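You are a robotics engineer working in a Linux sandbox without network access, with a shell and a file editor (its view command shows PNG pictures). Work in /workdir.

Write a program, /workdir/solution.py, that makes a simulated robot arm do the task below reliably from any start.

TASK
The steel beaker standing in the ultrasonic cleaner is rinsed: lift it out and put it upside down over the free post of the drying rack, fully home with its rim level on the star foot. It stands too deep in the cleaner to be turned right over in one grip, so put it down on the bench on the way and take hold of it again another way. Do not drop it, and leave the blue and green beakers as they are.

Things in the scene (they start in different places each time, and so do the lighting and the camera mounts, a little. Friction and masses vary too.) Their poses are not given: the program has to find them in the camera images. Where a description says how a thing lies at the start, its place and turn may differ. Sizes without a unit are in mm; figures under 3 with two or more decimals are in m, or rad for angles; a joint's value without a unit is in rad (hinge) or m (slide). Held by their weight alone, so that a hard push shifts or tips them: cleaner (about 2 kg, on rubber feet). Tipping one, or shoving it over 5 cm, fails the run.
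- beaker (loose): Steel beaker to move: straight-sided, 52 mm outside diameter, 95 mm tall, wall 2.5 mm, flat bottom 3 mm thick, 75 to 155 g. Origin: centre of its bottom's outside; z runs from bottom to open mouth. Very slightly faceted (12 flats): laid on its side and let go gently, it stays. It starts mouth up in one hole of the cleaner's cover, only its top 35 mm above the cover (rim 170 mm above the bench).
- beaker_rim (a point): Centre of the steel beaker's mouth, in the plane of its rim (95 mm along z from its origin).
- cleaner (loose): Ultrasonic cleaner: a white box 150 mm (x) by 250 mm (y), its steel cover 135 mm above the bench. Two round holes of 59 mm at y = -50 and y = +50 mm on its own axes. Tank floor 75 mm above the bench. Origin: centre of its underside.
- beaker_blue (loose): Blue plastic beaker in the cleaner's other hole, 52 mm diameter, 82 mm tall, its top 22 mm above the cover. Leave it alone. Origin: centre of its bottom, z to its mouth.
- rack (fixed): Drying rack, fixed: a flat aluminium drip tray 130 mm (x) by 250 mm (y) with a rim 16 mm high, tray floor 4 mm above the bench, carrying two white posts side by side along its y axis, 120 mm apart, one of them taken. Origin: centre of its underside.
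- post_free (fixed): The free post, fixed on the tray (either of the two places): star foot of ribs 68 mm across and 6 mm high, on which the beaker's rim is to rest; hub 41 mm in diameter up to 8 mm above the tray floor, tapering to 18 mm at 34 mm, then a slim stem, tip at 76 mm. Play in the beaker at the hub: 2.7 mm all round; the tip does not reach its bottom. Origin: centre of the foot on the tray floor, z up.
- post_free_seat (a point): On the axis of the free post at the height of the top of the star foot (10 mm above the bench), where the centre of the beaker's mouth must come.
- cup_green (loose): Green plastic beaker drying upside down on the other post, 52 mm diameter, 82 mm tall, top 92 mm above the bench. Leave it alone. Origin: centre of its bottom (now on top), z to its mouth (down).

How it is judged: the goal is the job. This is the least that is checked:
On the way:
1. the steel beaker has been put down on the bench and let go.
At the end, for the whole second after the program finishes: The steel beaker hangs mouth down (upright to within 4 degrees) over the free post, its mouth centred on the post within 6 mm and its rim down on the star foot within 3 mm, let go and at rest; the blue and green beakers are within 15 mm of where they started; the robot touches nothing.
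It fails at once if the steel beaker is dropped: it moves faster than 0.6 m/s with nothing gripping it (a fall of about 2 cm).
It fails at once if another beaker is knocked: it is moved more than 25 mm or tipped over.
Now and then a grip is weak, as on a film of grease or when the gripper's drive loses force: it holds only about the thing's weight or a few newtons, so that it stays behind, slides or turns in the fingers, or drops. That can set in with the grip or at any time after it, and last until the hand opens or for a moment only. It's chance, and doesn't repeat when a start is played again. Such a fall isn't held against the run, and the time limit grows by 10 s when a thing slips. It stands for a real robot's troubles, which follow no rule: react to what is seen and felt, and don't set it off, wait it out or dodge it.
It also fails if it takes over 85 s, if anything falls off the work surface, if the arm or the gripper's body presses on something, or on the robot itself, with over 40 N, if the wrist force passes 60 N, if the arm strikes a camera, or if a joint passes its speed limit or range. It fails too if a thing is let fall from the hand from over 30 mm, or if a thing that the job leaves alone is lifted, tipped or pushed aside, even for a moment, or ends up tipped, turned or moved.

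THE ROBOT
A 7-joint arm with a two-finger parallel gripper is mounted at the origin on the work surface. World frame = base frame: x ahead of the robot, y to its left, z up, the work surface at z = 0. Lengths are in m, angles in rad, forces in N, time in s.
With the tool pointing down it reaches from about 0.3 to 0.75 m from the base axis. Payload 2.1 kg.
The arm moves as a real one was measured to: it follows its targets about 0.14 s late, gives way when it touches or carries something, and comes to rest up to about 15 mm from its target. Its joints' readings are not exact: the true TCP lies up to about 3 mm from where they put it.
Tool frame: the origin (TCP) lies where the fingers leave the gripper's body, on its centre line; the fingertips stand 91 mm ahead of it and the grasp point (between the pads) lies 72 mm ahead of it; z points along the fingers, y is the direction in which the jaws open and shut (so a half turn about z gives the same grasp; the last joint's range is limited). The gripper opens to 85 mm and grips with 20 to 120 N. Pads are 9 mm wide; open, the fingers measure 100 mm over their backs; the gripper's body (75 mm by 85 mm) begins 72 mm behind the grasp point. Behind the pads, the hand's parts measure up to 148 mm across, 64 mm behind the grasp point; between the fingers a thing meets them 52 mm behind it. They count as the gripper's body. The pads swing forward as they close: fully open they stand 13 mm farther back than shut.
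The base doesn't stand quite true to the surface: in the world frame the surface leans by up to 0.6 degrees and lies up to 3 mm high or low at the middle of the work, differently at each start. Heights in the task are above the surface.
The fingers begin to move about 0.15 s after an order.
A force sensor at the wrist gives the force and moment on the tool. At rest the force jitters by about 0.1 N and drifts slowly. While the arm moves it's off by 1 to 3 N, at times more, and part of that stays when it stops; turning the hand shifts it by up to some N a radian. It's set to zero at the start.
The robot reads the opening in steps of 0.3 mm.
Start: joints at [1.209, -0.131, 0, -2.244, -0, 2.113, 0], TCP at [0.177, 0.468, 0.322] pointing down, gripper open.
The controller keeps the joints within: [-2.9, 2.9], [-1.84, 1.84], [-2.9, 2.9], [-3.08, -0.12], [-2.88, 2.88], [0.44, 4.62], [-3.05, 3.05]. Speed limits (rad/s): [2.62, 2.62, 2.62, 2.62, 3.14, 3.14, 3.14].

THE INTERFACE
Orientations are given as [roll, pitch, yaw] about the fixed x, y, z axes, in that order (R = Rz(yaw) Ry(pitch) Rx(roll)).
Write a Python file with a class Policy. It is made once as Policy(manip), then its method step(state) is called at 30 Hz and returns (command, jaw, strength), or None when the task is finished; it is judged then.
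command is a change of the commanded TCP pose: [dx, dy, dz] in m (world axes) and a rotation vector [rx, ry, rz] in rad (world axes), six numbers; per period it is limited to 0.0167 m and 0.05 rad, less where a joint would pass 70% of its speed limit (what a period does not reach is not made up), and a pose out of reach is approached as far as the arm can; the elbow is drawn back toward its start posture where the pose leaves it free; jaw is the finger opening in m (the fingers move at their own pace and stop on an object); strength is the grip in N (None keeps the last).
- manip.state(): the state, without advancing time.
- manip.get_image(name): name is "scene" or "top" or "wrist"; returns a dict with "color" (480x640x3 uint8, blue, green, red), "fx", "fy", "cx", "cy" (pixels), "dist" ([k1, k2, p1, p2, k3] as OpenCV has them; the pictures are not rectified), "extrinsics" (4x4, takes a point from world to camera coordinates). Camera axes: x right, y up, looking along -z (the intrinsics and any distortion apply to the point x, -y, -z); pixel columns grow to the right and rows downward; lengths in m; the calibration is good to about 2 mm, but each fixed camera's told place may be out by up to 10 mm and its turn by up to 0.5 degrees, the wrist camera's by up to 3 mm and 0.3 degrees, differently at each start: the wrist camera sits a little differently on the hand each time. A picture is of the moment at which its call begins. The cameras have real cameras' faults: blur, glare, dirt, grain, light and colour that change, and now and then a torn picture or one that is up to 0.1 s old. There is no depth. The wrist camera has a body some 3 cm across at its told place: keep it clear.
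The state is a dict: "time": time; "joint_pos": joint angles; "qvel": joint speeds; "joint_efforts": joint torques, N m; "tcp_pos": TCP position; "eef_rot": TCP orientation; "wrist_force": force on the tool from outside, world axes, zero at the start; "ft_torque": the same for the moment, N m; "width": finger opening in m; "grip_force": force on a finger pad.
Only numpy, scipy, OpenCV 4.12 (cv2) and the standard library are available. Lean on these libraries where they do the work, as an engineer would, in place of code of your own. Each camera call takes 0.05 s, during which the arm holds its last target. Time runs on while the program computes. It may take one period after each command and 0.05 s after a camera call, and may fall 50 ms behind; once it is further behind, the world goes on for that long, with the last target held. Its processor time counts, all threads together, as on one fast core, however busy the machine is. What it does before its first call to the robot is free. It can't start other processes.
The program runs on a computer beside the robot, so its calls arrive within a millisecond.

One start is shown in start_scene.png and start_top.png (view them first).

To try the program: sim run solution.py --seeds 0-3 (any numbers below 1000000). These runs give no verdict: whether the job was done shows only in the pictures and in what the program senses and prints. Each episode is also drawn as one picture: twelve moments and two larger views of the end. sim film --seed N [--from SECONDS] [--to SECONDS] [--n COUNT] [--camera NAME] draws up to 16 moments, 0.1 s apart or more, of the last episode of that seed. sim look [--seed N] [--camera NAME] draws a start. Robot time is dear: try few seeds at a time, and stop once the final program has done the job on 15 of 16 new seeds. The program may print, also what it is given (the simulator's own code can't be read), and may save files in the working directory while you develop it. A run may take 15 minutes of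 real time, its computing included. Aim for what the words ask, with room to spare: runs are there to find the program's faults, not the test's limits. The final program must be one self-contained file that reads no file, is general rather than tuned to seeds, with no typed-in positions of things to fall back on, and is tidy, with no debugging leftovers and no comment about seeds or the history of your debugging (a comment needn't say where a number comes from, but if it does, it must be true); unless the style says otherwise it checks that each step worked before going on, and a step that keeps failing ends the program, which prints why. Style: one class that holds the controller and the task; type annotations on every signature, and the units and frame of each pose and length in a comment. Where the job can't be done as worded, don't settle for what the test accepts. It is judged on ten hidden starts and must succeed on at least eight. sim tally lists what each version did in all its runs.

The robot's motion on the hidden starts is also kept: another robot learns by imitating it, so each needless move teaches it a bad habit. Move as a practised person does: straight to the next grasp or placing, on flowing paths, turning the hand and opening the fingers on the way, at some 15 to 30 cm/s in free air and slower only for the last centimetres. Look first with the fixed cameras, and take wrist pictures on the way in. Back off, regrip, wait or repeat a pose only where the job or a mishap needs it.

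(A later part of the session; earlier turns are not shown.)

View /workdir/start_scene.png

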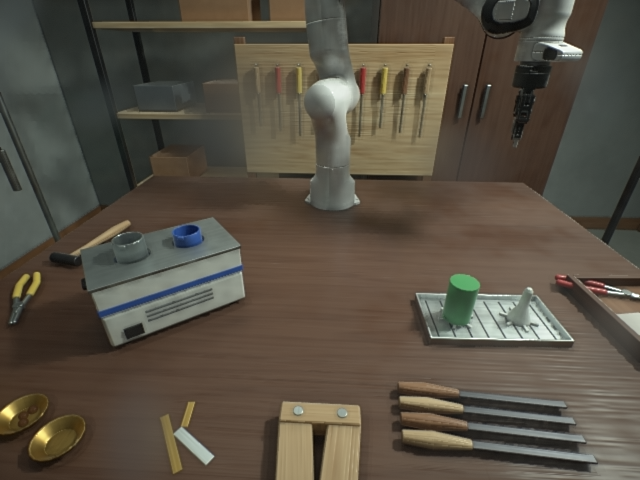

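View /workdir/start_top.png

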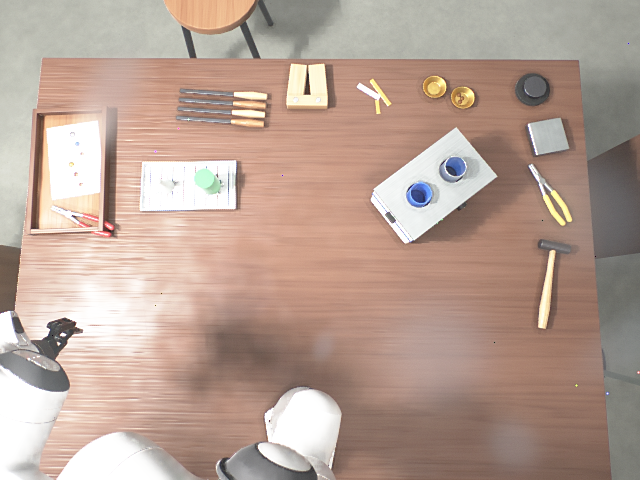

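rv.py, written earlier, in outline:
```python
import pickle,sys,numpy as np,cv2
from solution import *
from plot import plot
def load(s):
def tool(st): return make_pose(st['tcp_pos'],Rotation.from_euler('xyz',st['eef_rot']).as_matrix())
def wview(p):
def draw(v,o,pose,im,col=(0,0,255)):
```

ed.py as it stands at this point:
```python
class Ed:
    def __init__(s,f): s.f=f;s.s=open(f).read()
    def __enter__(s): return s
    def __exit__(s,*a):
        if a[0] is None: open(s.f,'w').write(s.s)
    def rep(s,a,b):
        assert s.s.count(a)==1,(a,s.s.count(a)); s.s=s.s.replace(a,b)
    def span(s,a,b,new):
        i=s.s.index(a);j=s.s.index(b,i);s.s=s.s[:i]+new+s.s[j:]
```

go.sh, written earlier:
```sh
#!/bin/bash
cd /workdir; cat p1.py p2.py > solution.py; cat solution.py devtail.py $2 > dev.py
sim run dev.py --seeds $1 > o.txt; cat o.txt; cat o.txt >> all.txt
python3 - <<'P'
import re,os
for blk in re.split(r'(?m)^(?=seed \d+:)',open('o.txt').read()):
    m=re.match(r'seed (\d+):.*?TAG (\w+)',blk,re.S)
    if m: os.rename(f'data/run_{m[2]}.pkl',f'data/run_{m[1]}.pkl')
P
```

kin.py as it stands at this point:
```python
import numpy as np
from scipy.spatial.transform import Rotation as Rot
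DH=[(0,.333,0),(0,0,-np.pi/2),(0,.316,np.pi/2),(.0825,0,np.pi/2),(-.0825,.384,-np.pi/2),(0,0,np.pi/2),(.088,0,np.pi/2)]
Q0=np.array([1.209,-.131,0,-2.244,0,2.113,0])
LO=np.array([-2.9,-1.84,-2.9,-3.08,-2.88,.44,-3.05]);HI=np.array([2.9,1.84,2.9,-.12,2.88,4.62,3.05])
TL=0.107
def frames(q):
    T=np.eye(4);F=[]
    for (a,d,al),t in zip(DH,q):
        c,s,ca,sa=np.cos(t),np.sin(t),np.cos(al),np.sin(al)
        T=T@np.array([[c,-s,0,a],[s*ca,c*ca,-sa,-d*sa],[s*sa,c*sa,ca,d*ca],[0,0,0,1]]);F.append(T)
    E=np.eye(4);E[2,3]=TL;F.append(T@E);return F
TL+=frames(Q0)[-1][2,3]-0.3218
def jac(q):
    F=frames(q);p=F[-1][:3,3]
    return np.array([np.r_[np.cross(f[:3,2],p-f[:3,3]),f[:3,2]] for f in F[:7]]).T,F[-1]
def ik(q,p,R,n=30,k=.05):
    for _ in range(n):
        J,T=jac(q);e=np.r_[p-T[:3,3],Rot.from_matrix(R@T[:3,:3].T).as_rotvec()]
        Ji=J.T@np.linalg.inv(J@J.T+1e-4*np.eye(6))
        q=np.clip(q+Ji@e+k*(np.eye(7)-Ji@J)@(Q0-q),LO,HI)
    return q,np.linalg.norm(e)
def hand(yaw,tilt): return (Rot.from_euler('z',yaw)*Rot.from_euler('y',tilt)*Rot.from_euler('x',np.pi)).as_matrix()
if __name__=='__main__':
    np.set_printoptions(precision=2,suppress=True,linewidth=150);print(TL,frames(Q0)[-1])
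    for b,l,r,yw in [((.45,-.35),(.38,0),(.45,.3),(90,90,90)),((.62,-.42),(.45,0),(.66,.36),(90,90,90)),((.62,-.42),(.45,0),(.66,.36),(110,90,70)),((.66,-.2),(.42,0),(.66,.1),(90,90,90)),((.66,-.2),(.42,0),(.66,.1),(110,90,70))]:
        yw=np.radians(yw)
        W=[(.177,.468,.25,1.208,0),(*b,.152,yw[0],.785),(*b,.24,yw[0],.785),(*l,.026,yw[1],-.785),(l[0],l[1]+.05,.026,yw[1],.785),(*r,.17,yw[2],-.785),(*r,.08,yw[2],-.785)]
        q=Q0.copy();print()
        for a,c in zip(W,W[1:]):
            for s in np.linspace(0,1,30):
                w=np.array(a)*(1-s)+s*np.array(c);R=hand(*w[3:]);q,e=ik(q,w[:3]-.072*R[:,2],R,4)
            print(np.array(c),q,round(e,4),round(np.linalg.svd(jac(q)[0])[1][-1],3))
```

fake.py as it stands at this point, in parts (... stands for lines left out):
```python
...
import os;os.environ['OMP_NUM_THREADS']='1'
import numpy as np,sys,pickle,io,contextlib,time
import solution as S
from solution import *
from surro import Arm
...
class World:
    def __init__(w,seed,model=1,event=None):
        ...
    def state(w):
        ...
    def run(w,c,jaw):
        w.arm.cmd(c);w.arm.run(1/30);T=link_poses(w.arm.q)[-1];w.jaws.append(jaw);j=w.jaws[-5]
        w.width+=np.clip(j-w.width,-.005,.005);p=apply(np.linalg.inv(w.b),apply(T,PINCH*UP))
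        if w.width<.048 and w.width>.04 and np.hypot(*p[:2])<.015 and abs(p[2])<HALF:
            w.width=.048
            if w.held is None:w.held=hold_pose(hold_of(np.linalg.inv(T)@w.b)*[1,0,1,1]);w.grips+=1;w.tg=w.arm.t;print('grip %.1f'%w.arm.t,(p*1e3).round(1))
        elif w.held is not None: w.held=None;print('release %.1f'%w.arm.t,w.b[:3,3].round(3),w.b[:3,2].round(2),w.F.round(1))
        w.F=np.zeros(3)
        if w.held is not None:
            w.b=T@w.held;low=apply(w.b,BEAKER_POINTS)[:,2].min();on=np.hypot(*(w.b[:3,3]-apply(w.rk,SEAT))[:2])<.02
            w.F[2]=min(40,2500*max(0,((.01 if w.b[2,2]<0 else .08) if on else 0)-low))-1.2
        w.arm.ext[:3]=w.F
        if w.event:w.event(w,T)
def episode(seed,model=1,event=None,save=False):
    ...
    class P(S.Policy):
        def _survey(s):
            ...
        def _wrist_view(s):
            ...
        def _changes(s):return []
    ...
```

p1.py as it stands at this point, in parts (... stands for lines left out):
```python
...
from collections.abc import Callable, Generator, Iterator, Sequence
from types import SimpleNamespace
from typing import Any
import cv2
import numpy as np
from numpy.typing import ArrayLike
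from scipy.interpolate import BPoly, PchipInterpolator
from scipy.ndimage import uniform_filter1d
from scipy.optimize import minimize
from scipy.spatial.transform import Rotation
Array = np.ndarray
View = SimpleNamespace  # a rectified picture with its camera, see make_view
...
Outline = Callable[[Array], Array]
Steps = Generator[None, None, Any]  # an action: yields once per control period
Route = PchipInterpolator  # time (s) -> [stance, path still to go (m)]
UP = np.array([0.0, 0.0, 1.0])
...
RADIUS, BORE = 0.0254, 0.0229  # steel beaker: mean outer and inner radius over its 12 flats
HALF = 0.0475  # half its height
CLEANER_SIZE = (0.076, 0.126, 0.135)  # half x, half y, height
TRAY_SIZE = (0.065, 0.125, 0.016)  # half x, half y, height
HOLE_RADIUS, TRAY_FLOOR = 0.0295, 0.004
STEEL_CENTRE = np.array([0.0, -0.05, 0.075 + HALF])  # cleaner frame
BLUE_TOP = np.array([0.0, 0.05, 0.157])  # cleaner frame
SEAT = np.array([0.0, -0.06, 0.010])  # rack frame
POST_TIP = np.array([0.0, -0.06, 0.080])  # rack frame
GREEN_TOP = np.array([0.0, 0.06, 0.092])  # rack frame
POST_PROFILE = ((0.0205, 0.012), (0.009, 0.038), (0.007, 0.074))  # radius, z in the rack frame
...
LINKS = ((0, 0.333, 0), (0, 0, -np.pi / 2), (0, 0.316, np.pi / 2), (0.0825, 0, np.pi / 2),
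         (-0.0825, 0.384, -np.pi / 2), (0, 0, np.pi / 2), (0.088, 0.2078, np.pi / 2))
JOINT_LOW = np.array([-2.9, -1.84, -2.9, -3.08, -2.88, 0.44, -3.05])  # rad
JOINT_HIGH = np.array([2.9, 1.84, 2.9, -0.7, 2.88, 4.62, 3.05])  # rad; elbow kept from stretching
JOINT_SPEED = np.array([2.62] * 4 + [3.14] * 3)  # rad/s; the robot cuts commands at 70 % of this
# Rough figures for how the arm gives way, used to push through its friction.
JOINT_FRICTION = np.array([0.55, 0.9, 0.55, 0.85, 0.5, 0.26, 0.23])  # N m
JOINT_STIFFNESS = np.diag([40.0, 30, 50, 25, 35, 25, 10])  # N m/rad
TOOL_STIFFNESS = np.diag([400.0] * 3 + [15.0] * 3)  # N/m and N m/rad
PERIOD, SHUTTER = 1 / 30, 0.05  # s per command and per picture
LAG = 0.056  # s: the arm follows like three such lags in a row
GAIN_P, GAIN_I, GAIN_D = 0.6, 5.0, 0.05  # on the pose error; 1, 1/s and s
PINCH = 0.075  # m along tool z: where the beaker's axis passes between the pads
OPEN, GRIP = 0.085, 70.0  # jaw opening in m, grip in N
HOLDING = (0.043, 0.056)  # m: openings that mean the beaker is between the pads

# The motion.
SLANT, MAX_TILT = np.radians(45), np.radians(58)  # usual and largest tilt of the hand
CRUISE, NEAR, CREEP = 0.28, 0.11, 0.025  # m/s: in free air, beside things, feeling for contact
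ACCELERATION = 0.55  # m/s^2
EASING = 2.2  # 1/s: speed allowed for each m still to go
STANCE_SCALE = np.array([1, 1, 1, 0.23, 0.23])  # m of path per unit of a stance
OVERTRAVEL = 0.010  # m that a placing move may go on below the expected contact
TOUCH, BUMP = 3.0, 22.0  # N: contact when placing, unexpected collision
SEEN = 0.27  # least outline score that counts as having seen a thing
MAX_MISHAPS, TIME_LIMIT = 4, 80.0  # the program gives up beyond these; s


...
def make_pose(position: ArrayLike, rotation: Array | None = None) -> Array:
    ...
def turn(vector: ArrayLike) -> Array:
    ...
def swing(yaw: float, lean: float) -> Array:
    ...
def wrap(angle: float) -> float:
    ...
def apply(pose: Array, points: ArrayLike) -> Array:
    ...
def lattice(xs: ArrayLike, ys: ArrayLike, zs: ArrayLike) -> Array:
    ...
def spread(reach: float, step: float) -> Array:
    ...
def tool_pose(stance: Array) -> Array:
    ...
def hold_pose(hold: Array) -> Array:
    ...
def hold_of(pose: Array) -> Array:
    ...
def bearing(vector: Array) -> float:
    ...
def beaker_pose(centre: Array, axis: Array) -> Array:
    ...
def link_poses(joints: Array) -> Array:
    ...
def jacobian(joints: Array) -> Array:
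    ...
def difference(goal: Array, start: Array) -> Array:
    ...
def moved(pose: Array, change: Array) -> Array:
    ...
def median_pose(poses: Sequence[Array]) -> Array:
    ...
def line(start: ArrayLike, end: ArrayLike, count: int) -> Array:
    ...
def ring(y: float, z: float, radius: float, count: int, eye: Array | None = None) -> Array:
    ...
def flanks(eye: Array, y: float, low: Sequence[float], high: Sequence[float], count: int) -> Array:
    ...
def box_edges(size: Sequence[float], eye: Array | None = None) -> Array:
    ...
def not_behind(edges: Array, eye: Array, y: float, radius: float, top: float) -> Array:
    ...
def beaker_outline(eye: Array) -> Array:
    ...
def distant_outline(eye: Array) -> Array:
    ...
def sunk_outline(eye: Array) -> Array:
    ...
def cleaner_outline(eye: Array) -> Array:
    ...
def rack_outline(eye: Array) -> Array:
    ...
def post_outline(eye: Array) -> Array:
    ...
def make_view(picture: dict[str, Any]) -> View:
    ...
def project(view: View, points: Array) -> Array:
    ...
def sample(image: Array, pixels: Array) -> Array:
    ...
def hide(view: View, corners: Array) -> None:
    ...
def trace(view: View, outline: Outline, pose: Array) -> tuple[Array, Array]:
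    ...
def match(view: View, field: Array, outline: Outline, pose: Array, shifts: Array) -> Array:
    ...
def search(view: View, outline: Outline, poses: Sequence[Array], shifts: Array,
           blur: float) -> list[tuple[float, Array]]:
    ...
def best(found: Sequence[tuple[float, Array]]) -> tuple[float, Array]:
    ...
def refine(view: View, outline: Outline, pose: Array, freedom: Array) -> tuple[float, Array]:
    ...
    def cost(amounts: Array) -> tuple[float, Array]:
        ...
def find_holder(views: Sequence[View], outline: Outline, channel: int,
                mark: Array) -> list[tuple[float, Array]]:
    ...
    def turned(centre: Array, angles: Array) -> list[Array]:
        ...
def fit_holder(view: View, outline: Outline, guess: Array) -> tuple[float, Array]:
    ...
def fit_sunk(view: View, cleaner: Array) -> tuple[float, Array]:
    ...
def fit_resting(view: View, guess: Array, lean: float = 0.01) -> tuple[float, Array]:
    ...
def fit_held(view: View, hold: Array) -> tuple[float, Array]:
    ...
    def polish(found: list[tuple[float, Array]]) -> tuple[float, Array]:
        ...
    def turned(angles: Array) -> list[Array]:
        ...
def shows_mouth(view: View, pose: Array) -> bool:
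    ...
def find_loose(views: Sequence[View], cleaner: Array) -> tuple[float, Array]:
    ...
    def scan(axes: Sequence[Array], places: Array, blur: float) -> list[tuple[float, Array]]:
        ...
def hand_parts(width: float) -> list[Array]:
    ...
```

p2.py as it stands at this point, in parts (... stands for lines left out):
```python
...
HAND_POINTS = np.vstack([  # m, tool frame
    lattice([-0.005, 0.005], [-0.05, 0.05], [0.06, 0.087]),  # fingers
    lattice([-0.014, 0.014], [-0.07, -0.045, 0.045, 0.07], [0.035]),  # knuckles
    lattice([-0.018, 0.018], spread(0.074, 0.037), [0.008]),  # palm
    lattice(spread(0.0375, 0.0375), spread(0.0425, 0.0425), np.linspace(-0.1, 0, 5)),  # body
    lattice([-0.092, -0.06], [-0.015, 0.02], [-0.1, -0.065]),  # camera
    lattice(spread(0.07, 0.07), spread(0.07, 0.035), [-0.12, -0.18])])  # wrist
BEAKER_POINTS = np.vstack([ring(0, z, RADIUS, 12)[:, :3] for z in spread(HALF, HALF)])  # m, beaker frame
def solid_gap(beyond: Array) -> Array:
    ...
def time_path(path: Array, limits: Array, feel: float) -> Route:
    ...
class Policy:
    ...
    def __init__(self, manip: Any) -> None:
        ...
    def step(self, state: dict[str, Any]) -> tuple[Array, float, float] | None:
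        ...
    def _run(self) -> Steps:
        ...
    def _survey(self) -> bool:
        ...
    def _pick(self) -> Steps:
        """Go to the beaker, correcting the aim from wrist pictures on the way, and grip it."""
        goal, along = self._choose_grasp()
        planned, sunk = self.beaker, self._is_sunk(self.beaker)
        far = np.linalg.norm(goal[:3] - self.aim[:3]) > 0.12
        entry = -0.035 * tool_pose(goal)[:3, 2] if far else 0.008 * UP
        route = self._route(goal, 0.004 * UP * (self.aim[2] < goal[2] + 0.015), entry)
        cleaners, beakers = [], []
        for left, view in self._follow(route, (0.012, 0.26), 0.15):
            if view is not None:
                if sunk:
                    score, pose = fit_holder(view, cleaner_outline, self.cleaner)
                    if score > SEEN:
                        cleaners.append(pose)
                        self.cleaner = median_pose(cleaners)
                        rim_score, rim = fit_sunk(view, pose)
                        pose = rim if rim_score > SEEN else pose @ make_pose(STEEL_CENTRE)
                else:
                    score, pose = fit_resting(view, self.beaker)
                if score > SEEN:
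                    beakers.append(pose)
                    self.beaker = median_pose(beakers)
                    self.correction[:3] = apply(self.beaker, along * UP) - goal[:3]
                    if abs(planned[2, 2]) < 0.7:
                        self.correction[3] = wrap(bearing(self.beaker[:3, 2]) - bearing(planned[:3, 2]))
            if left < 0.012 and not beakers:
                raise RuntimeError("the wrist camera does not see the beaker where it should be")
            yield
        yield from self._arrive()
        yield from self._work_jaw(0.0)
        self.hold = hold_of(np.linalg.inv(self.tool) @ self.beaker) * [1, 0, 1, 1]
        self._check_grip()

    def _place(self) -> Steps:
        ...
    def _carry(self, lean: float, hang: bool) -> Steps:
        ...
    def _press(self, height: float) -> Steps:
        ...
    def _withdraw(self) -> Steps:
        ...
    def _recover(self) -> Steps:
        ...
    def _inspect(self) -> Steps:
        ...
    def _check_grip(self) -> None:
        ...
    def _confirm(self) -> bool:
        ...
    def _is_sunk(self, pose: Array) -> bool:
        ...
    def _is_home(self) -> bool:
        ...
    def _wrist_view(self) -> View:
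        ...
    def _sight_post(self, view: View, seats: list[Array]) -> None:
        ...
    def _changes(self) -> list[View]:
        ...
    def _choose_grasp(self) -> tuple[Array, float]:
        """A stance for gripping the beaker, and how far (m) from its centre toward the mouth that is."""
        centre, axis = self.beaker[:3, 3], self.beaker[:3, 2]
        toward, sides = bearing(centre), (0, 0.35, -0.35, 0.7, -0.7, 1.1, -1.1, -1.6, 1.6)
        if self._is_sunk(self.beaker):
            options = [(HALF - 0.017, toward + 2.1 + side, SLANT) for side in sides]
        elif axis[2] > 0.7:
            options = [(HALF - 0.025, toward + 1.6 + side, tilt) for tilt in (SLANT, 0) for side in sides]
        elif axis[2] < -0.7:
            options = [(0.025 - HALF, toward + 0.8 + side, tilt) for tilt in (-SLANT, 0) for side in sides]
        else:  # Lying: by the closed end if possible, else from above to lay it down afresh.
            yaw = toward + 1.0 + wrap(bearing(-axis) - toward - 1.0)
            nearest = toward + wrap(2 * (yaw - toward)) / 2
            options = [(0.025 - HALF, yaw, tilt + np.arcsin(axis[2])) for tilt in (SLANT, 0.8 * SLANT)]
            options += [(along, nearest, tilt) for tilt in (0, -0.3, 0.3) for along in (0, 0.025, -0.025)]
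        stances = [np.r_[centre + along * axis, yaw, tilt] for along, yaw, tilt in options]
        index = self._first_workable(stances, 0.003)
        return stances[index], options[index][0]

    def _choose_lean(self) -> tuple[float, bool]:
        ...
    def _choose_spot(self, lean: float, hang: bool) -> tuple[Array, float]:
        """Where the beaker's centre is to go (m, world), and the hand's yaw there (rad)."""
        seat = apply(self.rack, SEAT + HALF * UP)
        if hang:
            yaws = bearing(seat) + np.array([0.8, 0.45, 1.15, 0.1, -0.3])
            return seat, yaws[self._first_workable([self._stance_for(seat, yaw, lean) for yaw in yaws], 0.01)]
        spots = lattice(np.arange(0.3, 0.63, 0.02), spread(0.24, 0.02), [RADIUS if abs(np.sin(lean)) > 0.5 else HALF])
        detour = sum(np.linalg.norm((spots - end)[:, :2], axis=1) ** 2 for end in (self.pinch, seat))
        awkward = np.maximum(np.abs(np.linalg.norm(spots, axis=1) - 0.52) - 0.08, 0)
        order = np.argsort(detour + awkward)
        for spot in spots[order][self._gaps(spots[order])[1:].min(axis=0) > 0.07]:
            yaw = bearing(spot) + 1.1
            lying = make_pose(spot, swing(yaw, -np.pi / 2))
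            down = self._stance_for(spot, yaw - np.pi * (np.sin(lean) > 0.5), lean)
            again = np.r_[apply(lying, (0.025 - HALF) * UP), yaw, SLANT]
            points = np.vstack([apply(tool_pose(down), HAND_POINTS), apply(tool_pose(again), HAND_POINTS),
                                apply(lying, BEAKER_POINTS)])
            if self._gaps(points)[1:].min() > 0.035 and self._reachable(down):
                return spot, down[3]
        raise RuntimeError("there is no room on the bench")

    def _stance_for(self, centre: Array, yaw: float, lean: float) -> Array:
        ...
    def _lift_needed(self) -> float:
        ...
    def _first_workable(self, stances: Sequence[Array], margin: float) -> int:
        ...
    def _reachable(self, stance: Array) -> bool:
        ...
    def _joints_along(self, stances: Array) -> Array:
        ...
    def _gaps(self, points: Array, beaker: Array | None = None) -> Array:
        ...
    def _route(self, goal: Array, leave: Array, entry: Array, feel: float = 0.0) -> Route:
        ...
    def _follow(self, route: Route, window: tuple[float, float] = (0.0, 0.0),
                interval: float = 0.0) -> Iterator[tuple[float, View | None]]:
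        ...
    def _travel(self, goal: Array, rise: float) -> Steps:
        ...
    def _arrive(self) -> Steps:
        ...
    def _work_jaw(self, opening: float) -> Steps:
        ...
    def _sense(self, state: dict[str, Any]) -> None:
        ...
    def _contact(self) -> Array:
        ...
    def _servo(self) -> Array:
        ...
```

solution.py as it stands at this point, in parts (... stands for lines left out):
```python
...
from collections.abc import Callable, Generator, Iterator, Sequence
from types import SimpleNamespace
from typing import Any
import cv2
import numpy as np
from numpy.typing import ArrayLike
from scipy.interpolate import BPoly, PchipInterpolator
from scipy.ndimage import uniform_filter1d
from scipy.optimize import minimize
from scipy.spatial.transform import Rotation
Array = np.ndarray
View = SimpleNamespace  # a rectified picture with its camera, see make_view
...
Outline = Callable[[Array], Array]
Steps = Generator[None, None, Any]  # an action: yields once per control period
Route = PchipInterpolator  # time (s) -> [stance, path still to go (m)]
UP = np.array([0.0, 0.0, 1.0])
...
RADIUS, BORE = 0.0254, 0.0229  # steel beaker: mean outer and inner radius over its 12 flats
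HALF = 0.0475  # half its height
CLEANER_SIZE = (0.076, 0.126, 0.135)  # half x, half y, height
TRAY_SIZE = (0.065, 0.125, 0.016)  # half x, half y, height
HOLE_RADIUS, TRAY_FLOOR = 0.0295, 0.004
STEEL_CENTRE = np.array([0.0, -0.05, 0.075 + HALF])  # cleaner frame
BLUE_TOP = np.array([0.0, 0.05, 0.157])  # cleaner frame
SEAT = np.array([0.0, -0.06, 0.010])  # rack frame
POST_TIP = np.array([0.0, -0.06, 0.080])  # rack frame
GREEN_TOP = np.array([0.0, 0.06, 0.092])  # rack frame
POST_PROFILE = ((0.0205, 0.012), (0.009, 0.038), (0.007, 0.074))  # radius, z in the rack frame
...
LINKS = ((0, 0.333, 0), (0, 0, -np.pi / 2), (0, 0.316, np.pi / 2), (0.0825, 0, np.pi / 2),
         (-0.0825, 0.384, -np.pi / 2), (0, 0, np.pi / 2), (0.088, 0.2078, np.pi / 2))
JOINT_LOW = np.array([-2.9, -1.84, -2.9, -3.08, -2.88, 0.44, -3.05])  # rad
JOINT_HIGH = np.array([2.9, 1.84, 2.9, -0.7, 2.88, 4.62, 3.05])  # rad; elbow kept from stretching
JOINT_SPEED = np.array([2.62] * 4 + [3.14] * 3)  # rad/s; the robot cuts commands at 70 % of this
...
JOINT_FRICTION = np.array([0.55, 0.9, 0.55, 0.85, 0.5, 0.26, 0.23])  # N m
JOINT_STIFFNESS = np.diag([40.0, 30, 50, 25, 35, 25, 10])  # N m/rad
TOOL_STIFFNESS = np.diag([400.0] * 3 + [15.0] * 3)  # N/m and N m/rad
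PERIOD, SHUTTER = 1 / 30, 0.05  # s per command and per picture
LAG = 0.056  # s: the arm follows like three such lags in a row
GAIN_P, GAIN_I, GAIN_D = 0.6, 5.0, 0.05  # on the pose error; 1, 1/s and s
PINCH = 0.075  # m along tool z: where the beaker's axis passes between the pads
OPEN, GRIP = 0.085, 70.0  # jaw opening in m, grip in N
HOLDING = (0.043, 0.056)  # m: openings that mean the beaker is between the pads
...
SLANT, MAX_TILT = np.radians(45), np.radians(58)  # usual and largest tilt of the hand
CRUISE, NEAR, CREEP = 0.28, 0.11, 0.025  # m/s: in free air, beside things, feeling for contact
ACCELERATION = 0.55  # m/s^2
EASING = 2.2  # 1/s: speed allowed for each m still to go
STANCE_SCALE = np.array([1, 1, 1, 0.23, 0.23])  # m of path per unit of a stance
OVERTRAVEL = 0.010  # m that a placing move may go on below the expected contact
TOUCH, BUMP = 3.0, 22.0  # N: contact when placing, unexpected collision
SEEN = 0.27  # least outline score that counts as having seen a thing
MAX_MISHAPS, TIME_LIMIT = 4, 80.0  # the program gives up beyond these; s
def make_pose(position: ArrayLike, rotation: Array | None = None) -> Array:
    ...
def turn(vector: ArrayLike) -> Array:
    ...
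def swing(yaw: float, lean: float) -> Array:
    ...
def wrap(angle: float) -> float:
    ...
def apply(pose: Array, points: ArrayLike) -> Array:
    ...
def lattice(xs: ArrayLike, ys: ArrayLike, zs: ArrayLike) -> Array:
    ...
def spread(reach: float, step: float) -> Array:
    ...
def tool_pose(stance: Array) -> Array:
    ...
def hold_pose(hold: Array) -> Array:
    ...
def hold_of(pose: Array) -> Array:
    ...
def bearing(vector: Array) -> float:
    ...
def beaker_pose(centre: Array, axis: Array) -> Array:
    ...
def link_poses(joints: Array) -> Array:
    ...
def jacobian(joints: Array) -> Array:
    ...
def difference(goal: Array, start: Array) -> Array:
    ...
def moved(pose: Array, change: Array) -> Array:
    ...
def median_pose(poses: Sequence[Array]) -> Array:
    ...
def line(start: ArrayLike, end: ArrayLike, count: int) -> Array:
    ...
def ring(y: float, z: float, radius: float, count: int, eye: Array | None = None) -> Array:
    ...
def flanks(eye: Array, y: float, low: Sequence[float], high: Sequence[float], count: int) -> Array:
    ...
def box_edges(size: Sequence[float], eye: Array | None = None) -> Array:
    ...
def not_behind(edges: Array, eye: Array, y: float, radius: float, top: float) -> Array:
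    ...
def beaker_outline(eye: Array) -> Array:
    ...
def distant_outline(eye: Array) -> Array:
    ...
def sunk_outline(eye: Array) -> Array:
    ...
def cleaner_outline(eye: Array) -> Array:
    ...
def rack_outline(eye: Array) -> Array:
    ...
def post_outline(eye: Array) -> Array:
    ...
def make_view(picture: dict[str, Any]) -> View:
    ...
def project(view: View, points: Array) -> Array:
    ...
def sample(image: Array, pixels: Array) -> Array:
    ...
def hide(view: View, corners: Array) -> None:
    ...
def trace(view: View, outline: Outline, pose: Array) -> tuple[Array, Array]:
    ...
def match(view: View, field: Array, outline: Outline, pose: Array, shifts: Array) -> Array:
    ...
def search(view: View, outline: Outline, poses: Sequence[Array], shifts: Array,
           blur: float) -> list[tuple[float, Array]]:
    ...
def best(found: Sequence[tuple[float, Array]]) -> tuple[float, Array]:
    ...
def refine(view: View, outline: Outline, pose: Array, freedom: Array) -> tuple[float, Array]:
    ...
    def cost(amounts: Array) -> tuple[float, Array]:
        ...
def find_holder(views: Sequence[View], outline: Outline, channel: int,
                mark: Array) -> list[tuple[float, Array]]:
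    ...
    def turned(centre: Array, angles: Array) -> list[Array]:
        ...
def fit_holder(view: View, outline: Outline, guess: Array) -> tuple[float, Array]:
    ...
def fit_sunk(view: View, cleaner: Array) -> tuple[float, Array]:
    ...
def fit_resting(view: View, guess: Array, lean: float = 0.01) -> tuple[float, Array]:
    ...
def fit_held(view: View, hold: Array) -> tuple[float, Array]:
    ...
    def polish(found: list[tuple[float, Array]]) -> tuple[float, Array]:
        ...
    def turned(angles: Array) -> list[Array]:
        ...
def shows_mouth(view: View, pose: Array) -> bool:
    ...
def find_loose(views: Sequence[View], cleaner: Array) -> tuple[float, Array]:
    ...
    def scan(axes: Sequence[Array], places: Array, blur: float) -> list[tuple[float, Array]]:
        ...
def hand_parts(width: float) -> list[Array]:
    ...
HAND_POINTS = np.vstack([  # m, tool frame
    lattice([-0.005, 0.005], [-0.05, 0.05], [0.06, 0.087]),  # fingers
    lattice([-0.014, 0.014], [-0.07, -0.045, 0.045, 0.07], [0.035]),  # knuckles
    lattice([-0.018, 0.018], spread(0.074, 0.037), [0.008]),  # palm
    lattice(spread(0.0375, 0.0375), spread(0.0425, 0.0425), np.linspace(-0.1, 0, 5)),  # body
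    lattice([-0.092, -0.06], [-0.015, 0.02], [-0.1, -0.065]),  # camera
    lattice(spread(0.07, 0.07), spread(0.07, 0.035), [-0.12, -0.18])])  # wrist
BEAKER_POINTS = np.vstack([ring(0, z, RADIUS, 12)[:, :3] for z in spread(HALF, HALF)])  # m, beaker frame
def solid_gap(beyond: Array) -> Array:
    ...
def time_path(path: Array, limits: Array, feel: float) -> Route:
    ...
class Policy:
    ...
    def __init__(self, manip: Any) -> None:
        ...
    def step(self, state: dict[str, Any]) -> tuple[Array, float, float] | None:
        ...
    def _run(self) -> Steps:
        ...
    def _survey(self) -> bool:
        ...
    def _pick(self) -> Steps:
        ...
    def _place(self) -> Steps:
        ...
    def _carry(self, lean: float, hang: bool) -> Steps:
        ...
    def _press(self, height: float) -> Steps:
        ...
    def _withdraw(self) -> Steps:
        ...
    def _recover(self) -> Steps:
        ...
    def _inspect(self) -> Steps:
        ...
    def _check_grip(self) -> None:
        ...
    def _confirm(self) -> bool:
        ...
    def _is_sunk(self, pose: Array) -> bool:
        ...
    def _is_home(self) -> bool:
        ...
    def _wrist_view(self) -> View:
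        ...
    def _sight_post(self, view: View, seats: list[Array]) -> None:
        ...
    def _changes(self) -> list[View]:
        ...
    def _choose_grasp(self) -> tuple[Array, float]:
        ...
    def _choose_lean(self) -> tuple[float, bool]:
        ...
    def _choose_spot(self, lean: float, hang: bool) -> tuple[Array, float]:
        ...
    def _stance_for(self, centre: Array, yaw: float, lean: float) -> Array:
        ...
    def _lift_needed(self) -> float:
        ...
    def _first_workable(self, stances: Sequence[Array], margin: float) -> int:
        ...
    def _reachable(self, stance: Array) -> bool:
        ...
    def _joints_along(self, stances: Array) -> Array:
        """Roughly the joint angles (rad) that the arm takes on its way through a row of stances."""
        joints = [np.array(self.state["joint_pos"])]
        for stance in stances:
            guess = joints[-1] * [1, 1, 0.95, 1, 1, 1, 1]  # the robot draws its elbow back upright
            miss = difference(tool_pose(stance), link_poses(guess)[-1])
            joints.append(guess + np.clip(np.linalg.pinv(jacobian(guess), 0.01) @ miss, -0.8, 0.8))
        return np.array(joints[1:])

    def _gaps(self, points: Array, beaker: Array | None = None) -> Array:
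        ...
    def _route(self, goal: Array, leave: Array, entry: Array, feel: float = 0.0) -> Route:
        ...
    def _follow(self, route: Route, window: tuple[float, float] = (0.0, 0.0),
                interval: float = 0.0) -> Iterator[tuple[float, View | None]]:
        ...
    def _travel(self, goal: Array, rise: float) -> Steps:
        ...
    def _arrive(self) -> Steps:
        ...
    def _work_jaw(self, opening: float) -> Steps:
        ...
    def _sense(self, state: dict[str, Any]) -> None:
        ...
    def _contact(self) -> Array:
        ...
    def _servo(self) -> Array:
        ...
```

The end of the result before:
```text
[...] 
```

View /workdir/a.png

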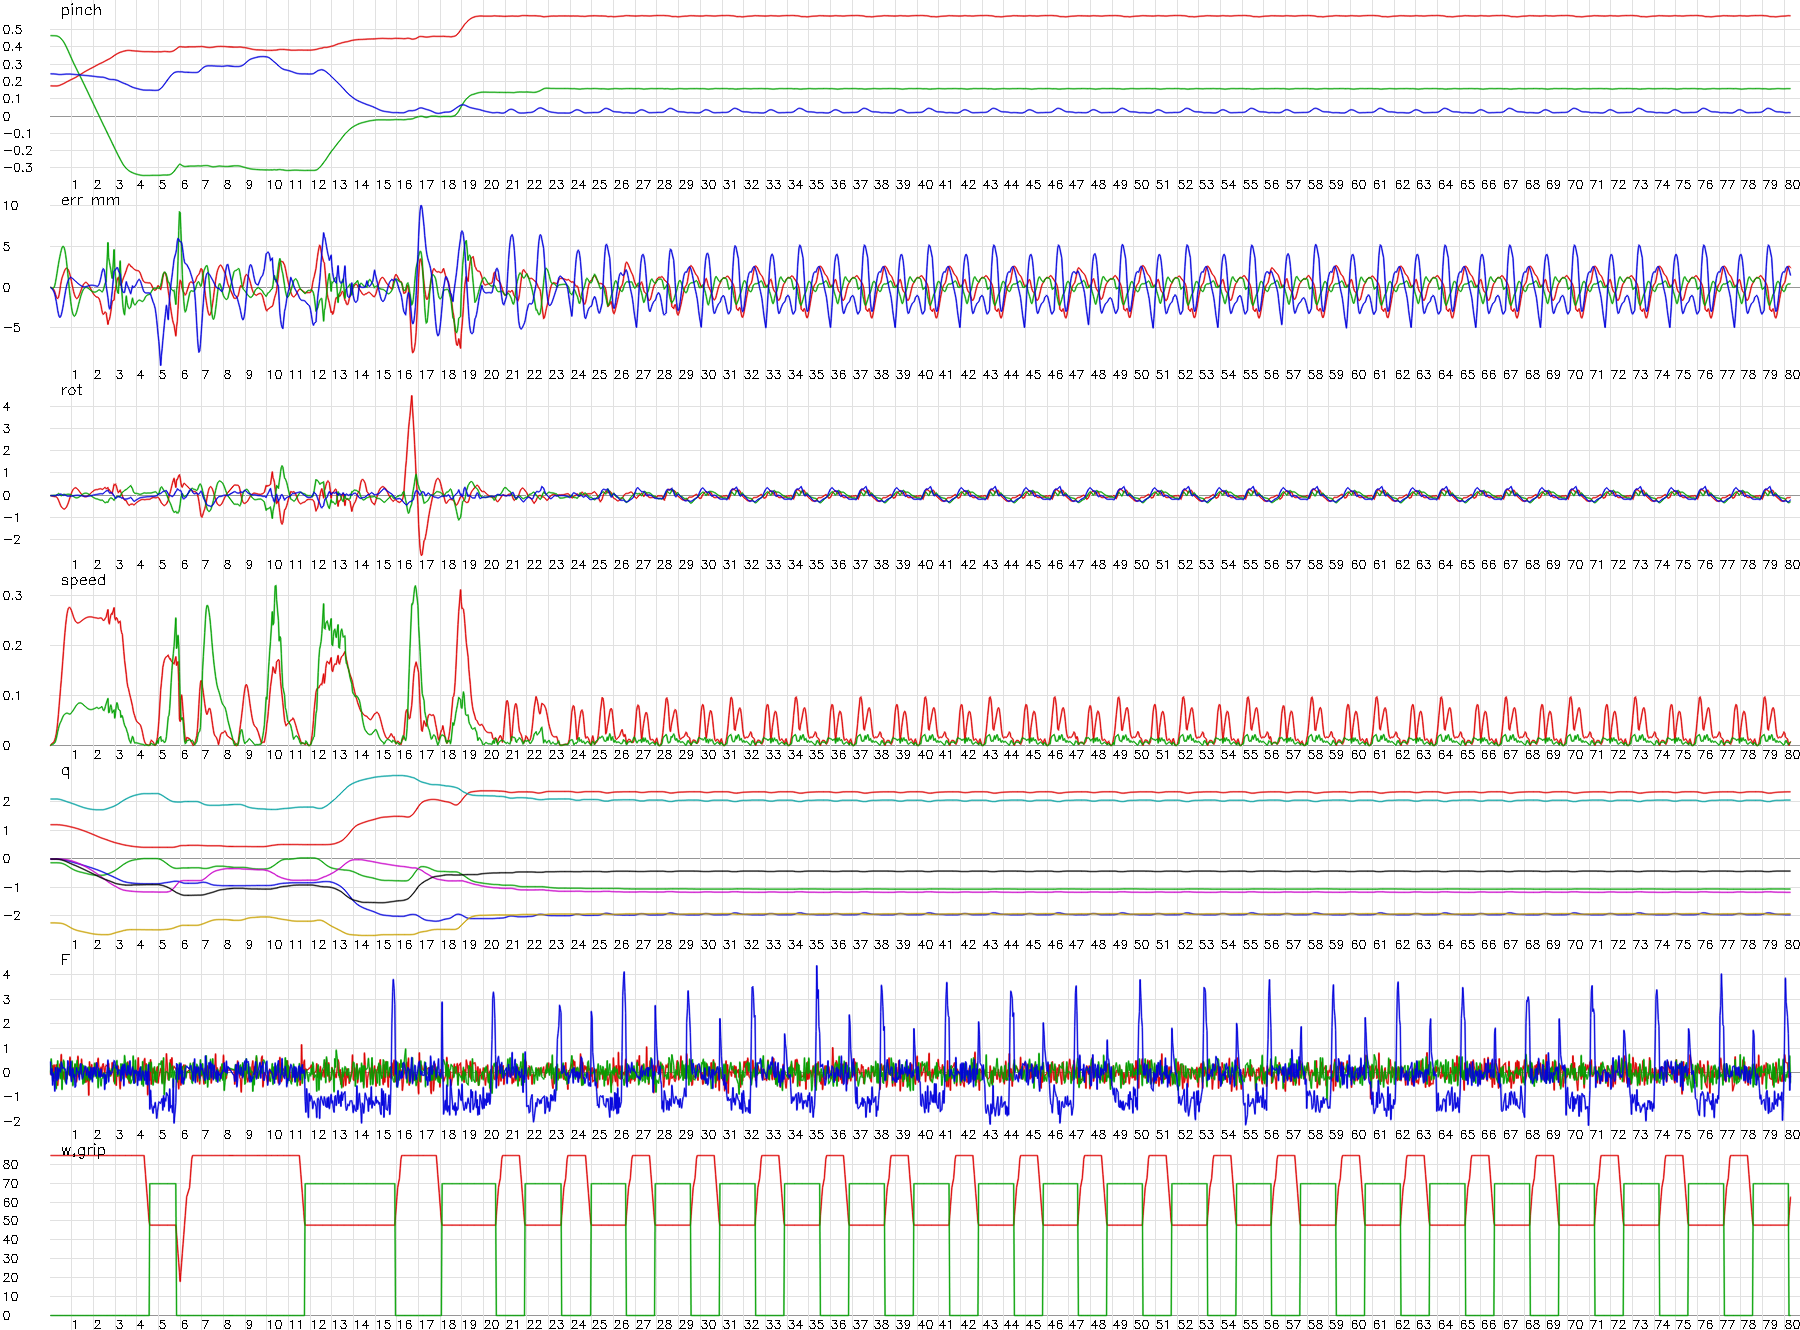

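```bash
cd /workdir; cat > t8.py <<'E'
from rv import *
import kin
logs=[[l[0] for l in load(s)[0]] for s in(902,3)]+[[l[0] for l in pickle.load(open('data/exp1.pkl','rb'))[0]]]
def sim(log,k,w,tgt):
    q=log[0]['joint_pos'].copy();o=[]
    for st in log:
        J=jacobian(q);Ji=np.linalg.pinv(J);q=q+Ji@difference(tool(st),link_poses(q)[-1])+k*(np.eye(7)-Ji@J)@(w*(tgt-q));o.append(q-st['joint_pos'])
    return np.abs(o).max(0)[2]
for name,w,tgt in(('all,q1=0',np.ones(7),kin.Q0*[0,1,1,1,1,1,1]),('q3',np.eye(7)[2],kin.Q0),('not q1',1-np.eye(7)[0],kin.Q0),('234',np.array([0,1,1,1,0,0,0]),kin.Q0)):
    for k in(.01,.015,.02,.03):print(name,k,np.array([sim(l,k,w,tgt) for l in logs]))
E
python3 t8.py
```

```text
all,q1=0 0.01 [0.246 0.217 0.189]
all,q1=0 0.015 [0.232 0.276 0.24 ]
all,q1=0 0.02 [0.29  0.3   0.299]
all,q1=0 0.03 [0.367 0.371 0.38 ]
q3 0.01 [0.372 0.502 0.163]
q3 0.015 [0.19  0.259 0.119]
q3 0.02 [0.118 0.125 0.149]
q3 0.03 [0.161 0.161 0.194]
not q1 0.01 [0.399 0.552 0.165]
not q1 0.015 [0.234 0.326 0.107]
not q1 0.02 [0.146 0.212 0.094]
not q1 0.03 [0.115 0.204 0.138]
234 0.01 [0.349 0.461 0.159]
234 0.015 [0.177 0.233 0.122]
234 0.02 [0.109 0.124 0.149]
234 0.03 [0.169 0.173 0.195]
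```

```bash
cd /workdir; python3 - <<'E'
from ed import Ed
with Ed('kin.py') as e: e.rep("@(Q0-q),LO","@((Q0-q)*np.eye(7)[2]),LO")
with Ed('surro.py') as e: e.rep(",1,.01)",",1,.02)")
with Ed('fake.py') as e: e.rep("j=w.jaws[-5]\n","j=w.jaws[-5]\n        if w.held is not None:w.b=T@w.held\n")
with Ed('p2.py') as e: e.rep("[1, 1, 0.95, 1","[1, 1, 0.9, 1")
E
cat p1.py p2.py > solution.py; python3 fake.py 0 48 | cut -c1-110; python3 fake.py 3; python3 rv.py 999
```

View /workdir/a.png

```text
0 t=18.0 miss=2.0 az=-1.00 hand[ 9  2 48 18 68 34] b=17 beaker[ 20  96  24 100  35] lim=0.52(q7) cpu=0.02 | gr
1 t=18.1 miss=2.2 az=-1.00 hand[ 7  3 48 40 12 34] b=18 beaker[16 90 52 30 33] lim=0.19(q4) cpu=0.05 | grip 4.
2 t=17.7 miss=2.2 az=-1.00 hand[10  1 35 18 77 35] b=17 beaker[29 58 28 91 21] lim=0.51(q4) cpu=0.05 | grip 4.
3 t=17.6 miss=2.7 az=-1.00 hand[ 9  3 49 42 22 35] b=18 beaker[30 79 62 22 38] lim=0.42(q4) cpu=0.05 | grip 4.
4 t=17.4 miss=2.5 az=-1.00 hand[ 9  2 49 46 58 32] b=16 beaker[20 73 63 88 25] lim=0.47(q7) cpu=0.03 | grip 4.
5 t=17.4 miss=2.6 az=-1.00 hand[ 9  3 36 65 71 35] b=18 beaker[25 64 61 96 26] lim=0.21(q4) cpu=0.03 | grip 4.
6 t=17.5 miss=2.2 az=-1.00 hand[ 9  2 49 66 62 34] b=17 beaker[17 84 62 88 31] lim=0.40(q7) cpu=0.04 | grip 4.
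7 t=17.3 miss=2.2 az=-1.00 hand[ 9  3 50 65 89 34] b=18 beaker[10 76 63 91 27] lim=0.30(q7) cpu=0.04 | grip 4.
8 t=16.8 miss=1.9 az=-1.00 hand[ 9  4 34 51 19 35] b=17 beaker[19 69 62 44 25] lim=0.45(q7) cpu=0.04 | grip 4.
9 t=17.8 miss=2.5 az=-1.00 hand[ 9  2 48 71 16 35] b=17 beaker[28 95 63 30 34] lim=0.51(q7) cpu=0.02 | grip 4.
10 t=17.5 miss=2.6 az=-1.00 hand[ 9  2 49 52 55 34] b=18 beaker[19 74 63 89 25] lim=0.56(q4) cpu=0.02 | grip 4
11 t=17.3 miss=2.8 az=-1.00 hand[ 9  3 33 64 63 34] b=17 beaker[20 52 63 90 26] lim=0.42(q4) cpu=0.04 | grip 4
12 t=17.7 miss=2.5 az=-1.00 hand[ 8  3 27 20 34 34] b=18 beaker[26 48 27 82 25] lim=0.11(q4) cpu=0.04 | grip 4
13 t=17.3 miss=2.9 az=-1.00 hand[ 9  3 49 64 76 35] b=17 beaker[16 75 64 94 26] lim=0.40(q7) cpu=0.02 | grip 4
14 t=18.5 miss=2.2 az=-1.00 hand[ 9  2 48 19 15 34] b=16 beaker[36 96 29 29 36] lim=0.48(q7) cpu=0.03 | grip 5
15 t=18.0 miss=2.2 az=-1.00 hand[ 9  2 49 19 57 34] b=18 beaker[27 71 30 86 27] lim=0.28(q7) cpu=0.04 | grip 4
16 t=17.6 miss=2.1 az=-1.00 hand[ 9  2 49 45 51 32] b=18 beaker[19 70 57 83 28] lim=0.38(q7) cpu=0.03 | grip 4
17 t=17.6 miss=2.7 az=-1.00 hand[ 9  2 49 72 70 34] b=16 beaker[20 79 62 90 29] lim=0.36(q4) cpu=0.02 | grip 4
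18 t=18.0 miss=2.0 az=-1.00 hand[ 9  2 49 19 62 34] b=18 beaker[30 89 28 84 30] lim=0.27(q7) cpu=0.06 | grip 4
19 t=17.5 miss=2.2 az=-1.00 hand[ 8  4 49 48 67 31] b=18 beaker[12 69 58 88 24] lim=0.23(q4) cpu=0.05 | grip 4
20 t=18.7 miss=2.2 az=-1.00 hand[ 7  1 48 18 19 34] b=19 beaker[26 90 32 24 35] lim=0.17(q4) cpu=0.05 | grip 4
21 t=18.1 miss=2.0 az=-1.00 hand[10  2 49 19 76 34] b=17 beaker[40 89 32 90 33] lim=0.40(q7) cpu=0.04 | grip 4
22 t=18.5 miss=2.0 az=-1.00 hand[ 9  1 49 18 19 34] b=17 beaker[29 98 29 32 37] lim=0.40(q7) cpu=0.02 | grip 4
23 t=17.4 miss=1.9 az=-1.00 hand[ 9  3 50 42 81 35] b=17 beaker[19 80 57 92 28] lim=0.43(q7) cpu=0.03 | grip 4
24 t=18.5 miss=2.0 az=-1.00 hand[ 9  2 31 19 15 34] b=18 beaker[27 65 26 25 28] lim=0.28(q7) cpu=0.06 | grip 4
25 t=17.8 miss=2.5 az=-1.00 hand[ 9  1 48 65 54 35] b=18 beaker[24 81 62 91 30] lim=0.18(q4) cpu=0.02 | grip 4
26 t=18.3 miss=2.0 az=-1.00 hand[10  2 48 18 15 34] b=17 beaker[25 95 27 30 35] lim=0.44(q7) cpu=0.03 | grip 5
27 t=17.4 miss=2.2 az=-1.00 hand[ 9  2 48 46 83 34] b=17 beaker[16 82 59 92 31] lim=0.55(q7) cpu=0.02 | grip 4
28 t=17.3 miss=1.8 az=-1.00 hand[ 9  3 33 68 59 34] b=18 beaker[19 60 62 95 24] lim=0.26(q4) cpu=0.03 | grip 4
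29 t=16.9 miss=3.1 az=-1.00 hand[10  4 38 68 64 35] b=18 beaker[17 70 62 87 27] lim=0.19(q4) cpu=0.05 | grip 4
30 t=17.6 miss=2.0 az=-1.00 hand[10  3 27 48 22 34] b=18 beaker[17 36 59 21 44] lim=0.40(q7) cpu=0.05 | grip 4
31 t=18.2 miss=2.6 az=-1.00 hand[10  2 49 19 71 35] b=18 beaker[31 78 25 91 28] lim=0.60(q7) cpu=0.03 | grip 5
32 t=17.8 miss=1.9 az=-1.00 hand[ 9  2 31 19 59 31] b=18 beaker[27 47 25 84 22] lim=0.42(q7) cpu=0.06 | grip 4
33 t=18.4 miss=2.2 az=-1.00 hand[ 9  2 49 18 60 35] b=18 beaker[29 76 30 89 28] lim=0.25(q7) cpu=0.06 | grip 4
34 t=18.0 miss=1.9 az=-1.00 hand[ 8  4 39 21 16 35] b=18 beaker[29 61 24 35 24] lim=0.26(q4) cpu=0.06 | grip 4
35 t=17.7 miss=1.6 az=-1.00 hand[10  2 42 16 17 33] b=18 beaker[32 63 33 32 27] lim=0.33(q4) cpu=0.05 | grip 4
36 t=17.8 miss=2.0 az=-1.00 hand[ 8  3 35 41 37 34] b=18 beaker[16 72 61 83 23] lim=0.28(q7) cpu=0.07 | grip 4
37 t=17.7 miss=2.2 az=-1.00 hand[ 9  2 44 38 14 34] b=17 beaker[17 72 56 22 44] lim=0.43(q7) cpu=0.03 | grip 4
38 t=18.5 miss=2.2 az=-1.00 hand[ 8  2 49 18 15 34] b=17 beaker[30 87 20 43 35] lim=0.34(q7) cpu=0.05 | grip 5
39 t=17.9 miss=2.0 az=-1.00 hand[ 9  1 49 18 81 34] b=18 beaker[30 86 27 89 32] lim=0.37(q7) cpu=0.03 | grip 4
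40 t=18.2 miss=2.1 az=-1.00 hand[ 9  2 49 19 73 34] b=17 beaker[33 87 31 92 33] lim=0.37(q7) cpu=0.05 | grip 4
41 t=17.9 miss=2.1 az=-1.00 hand[ 9  2 49 19 16 34] b=17 beaker[18 92 36 27 34] lim=0.44(q7) cpu=0.03 | grip 4
42 t=18.5 miss=2.0 az=-1.00 hand[ 9  2 49 19 22 34] b=17 beaker[29 93 25 23 33] lim=0.44(q7) cpu=0.02 | grip 5
43 t=18.3 miss=2.1 az=-1.00 hand[ 8  1 49 18 14 35] b=17 beaker[29 91 31 30 44] lim=0.53(q7) cpu=0.02 | grip 5
44 t=18.5 miss=2.1 az=-1.00 hand[ 9  0 49 17 23 35] b=18 beaker[28 80 26 28 43] lim=0.37(q7) cpu=0.03 | grip 4
45 t=17.9 miss=2.0 az=-1.00 hand[10  2 49 58 17 34] b=18 beaker[20 79 63 23 32] lim=0.30(q7) cpu=0.05 | grip 4
46 t=18.3 miss=2.2 az=-1.00 hand[10  2 48 19 13 34] b=18 beaker[23 95 20 29 32] lim=0.60(q7) cpu=0.03 | grip 5
47 t=17.7 miss=1.9 az=-1.00 hand[ 9  2 33 19 66 33] b=17 beaker[29 56 21 88 25] lim=0.40(q7) cpu=0.04 | grip 4
3 t=17.6 miss=2.7 az=-1.00 hand[ 9  3 49 42 22 35] b=18 beaker[30 79 62 22 38] lim=0.42(q4) cpu=0.04 | grip 4.6 [-1.   0.5 29.3]; release 8.9 [0.562 0.02  0.025] [-0.42 -0.91 -0.  ] [0.  0.  1.3]; grip 12.1 [ -3.1  -2.4 -22.5]; release 16.3 [0.418 0.298 0.057] [ 0.    0.01 -1.  ] [0.  0.  1.2]; Done: the beaker is home on the post.;
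```

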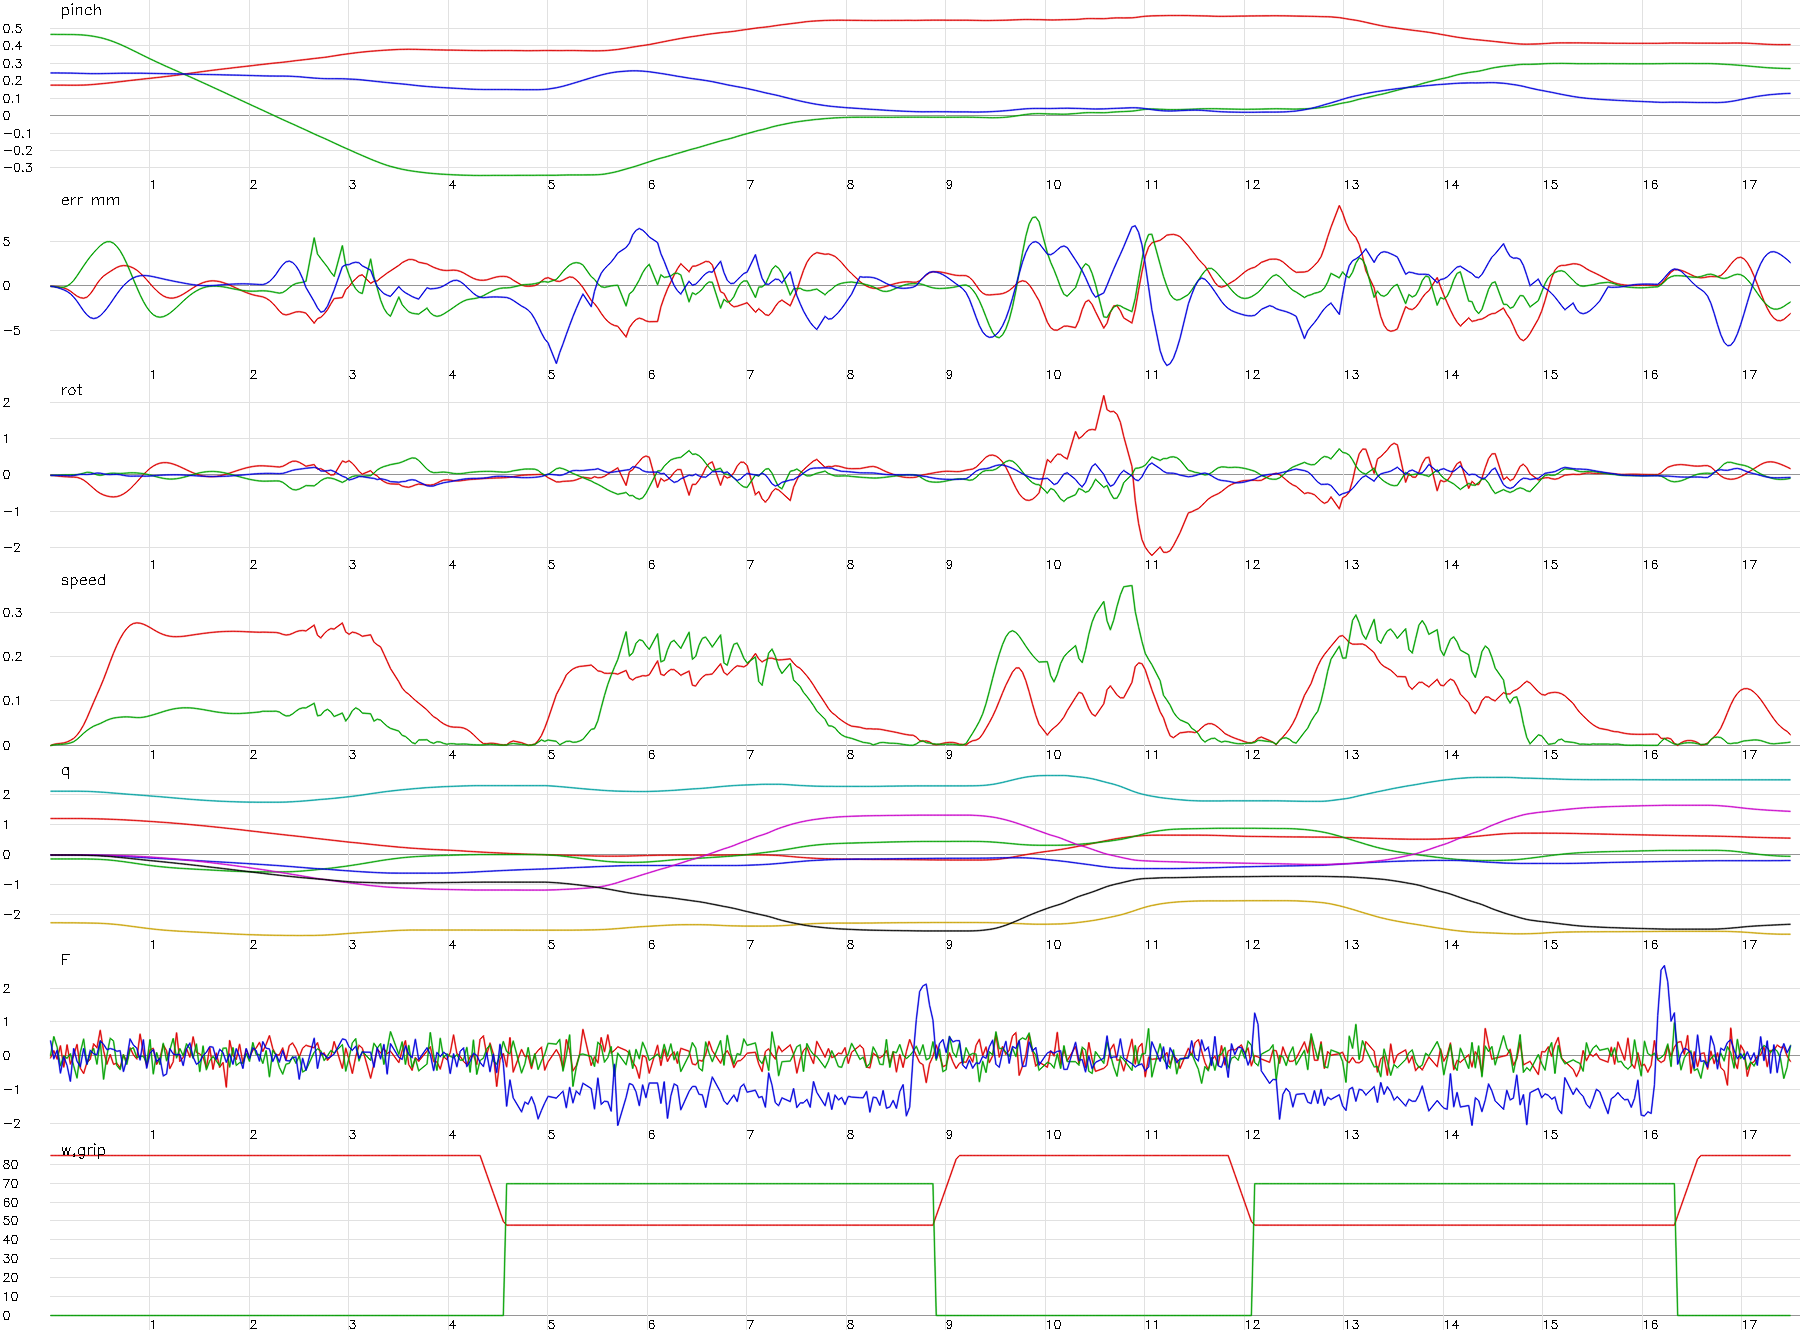

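```bash
cd /workdir; python3 - <<'E'
from ed import Ed
with Ed('p1.py') as e:
    e.rep("0.23, 0.23]","0.28, 0.28]");e.rep("PINCH = 0.075","PINCH = 0.076")
with Ed('p2.py') as e:
    e.rep("HALF - 0.017","HALF - 0.0155");e.rep("else 0.008 * UP\n","else 0.012 * UP\n")
    e.rep("np.arange(0.3, 0.63, 0.02)","np.arange(0.34, 0.65, 0.02)")
E
cp data/run_3.pkl data/run_903.pkl; ./go.sh 0,1,6,12
```

```text
seed 0: ran (19.9 s, 0.28 s of it while the program computed)
  peaks (forces smoothed over 0.04 s; joint_speed as a share of its limit): {'wrist_N': 4.65, 'joint_speed': 0.52}
  printed:
    TAG 9338f3f2
    Done: the beaker is home on the post.
seed 1: ran (20.11 s, 0.28 s of it while the program computed)
  peaks (forces smoothed over 0.04 s; joint_speed as a share of its limit): {'wrist_N': 7.26, 'joint_speed': 0.5}
  printed:
    TAG 769d5551
    Done: the beaker is home on the post.
seed 6: ran (19.15 s, 0.28 s of it while the program computed)
  peaks (forces smoothed over 0.04 s; joint_speed as a share of its limit): {'wrist_N': 4.27, 'joint_speed': 0.46}
  printed:
    TAG 41c0ee43
    Done: the beaker is home on the post.
seed 12: ran (20.03 s, 0.27 s of it while the program computed)
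  peaks (forces smoothed over 0.04 s; joint_speed as a share of its limit): {'wrist_N': 5.28, 'joint_speed': 0.47}
  printed:
    TAG fa033cb5
    Done: the beaker is home on the post.
seed 0 drawn, picture: /workdir/pics/film_29_0.png
seed 1 drawn, picture: /workdir/pics/film_29_1.png
seed 6 drawn, picture: /workdir/pics/film_29_6.png
seed 12 drawn, picture: /workdir/pics/film_29_12.png
4 run
```

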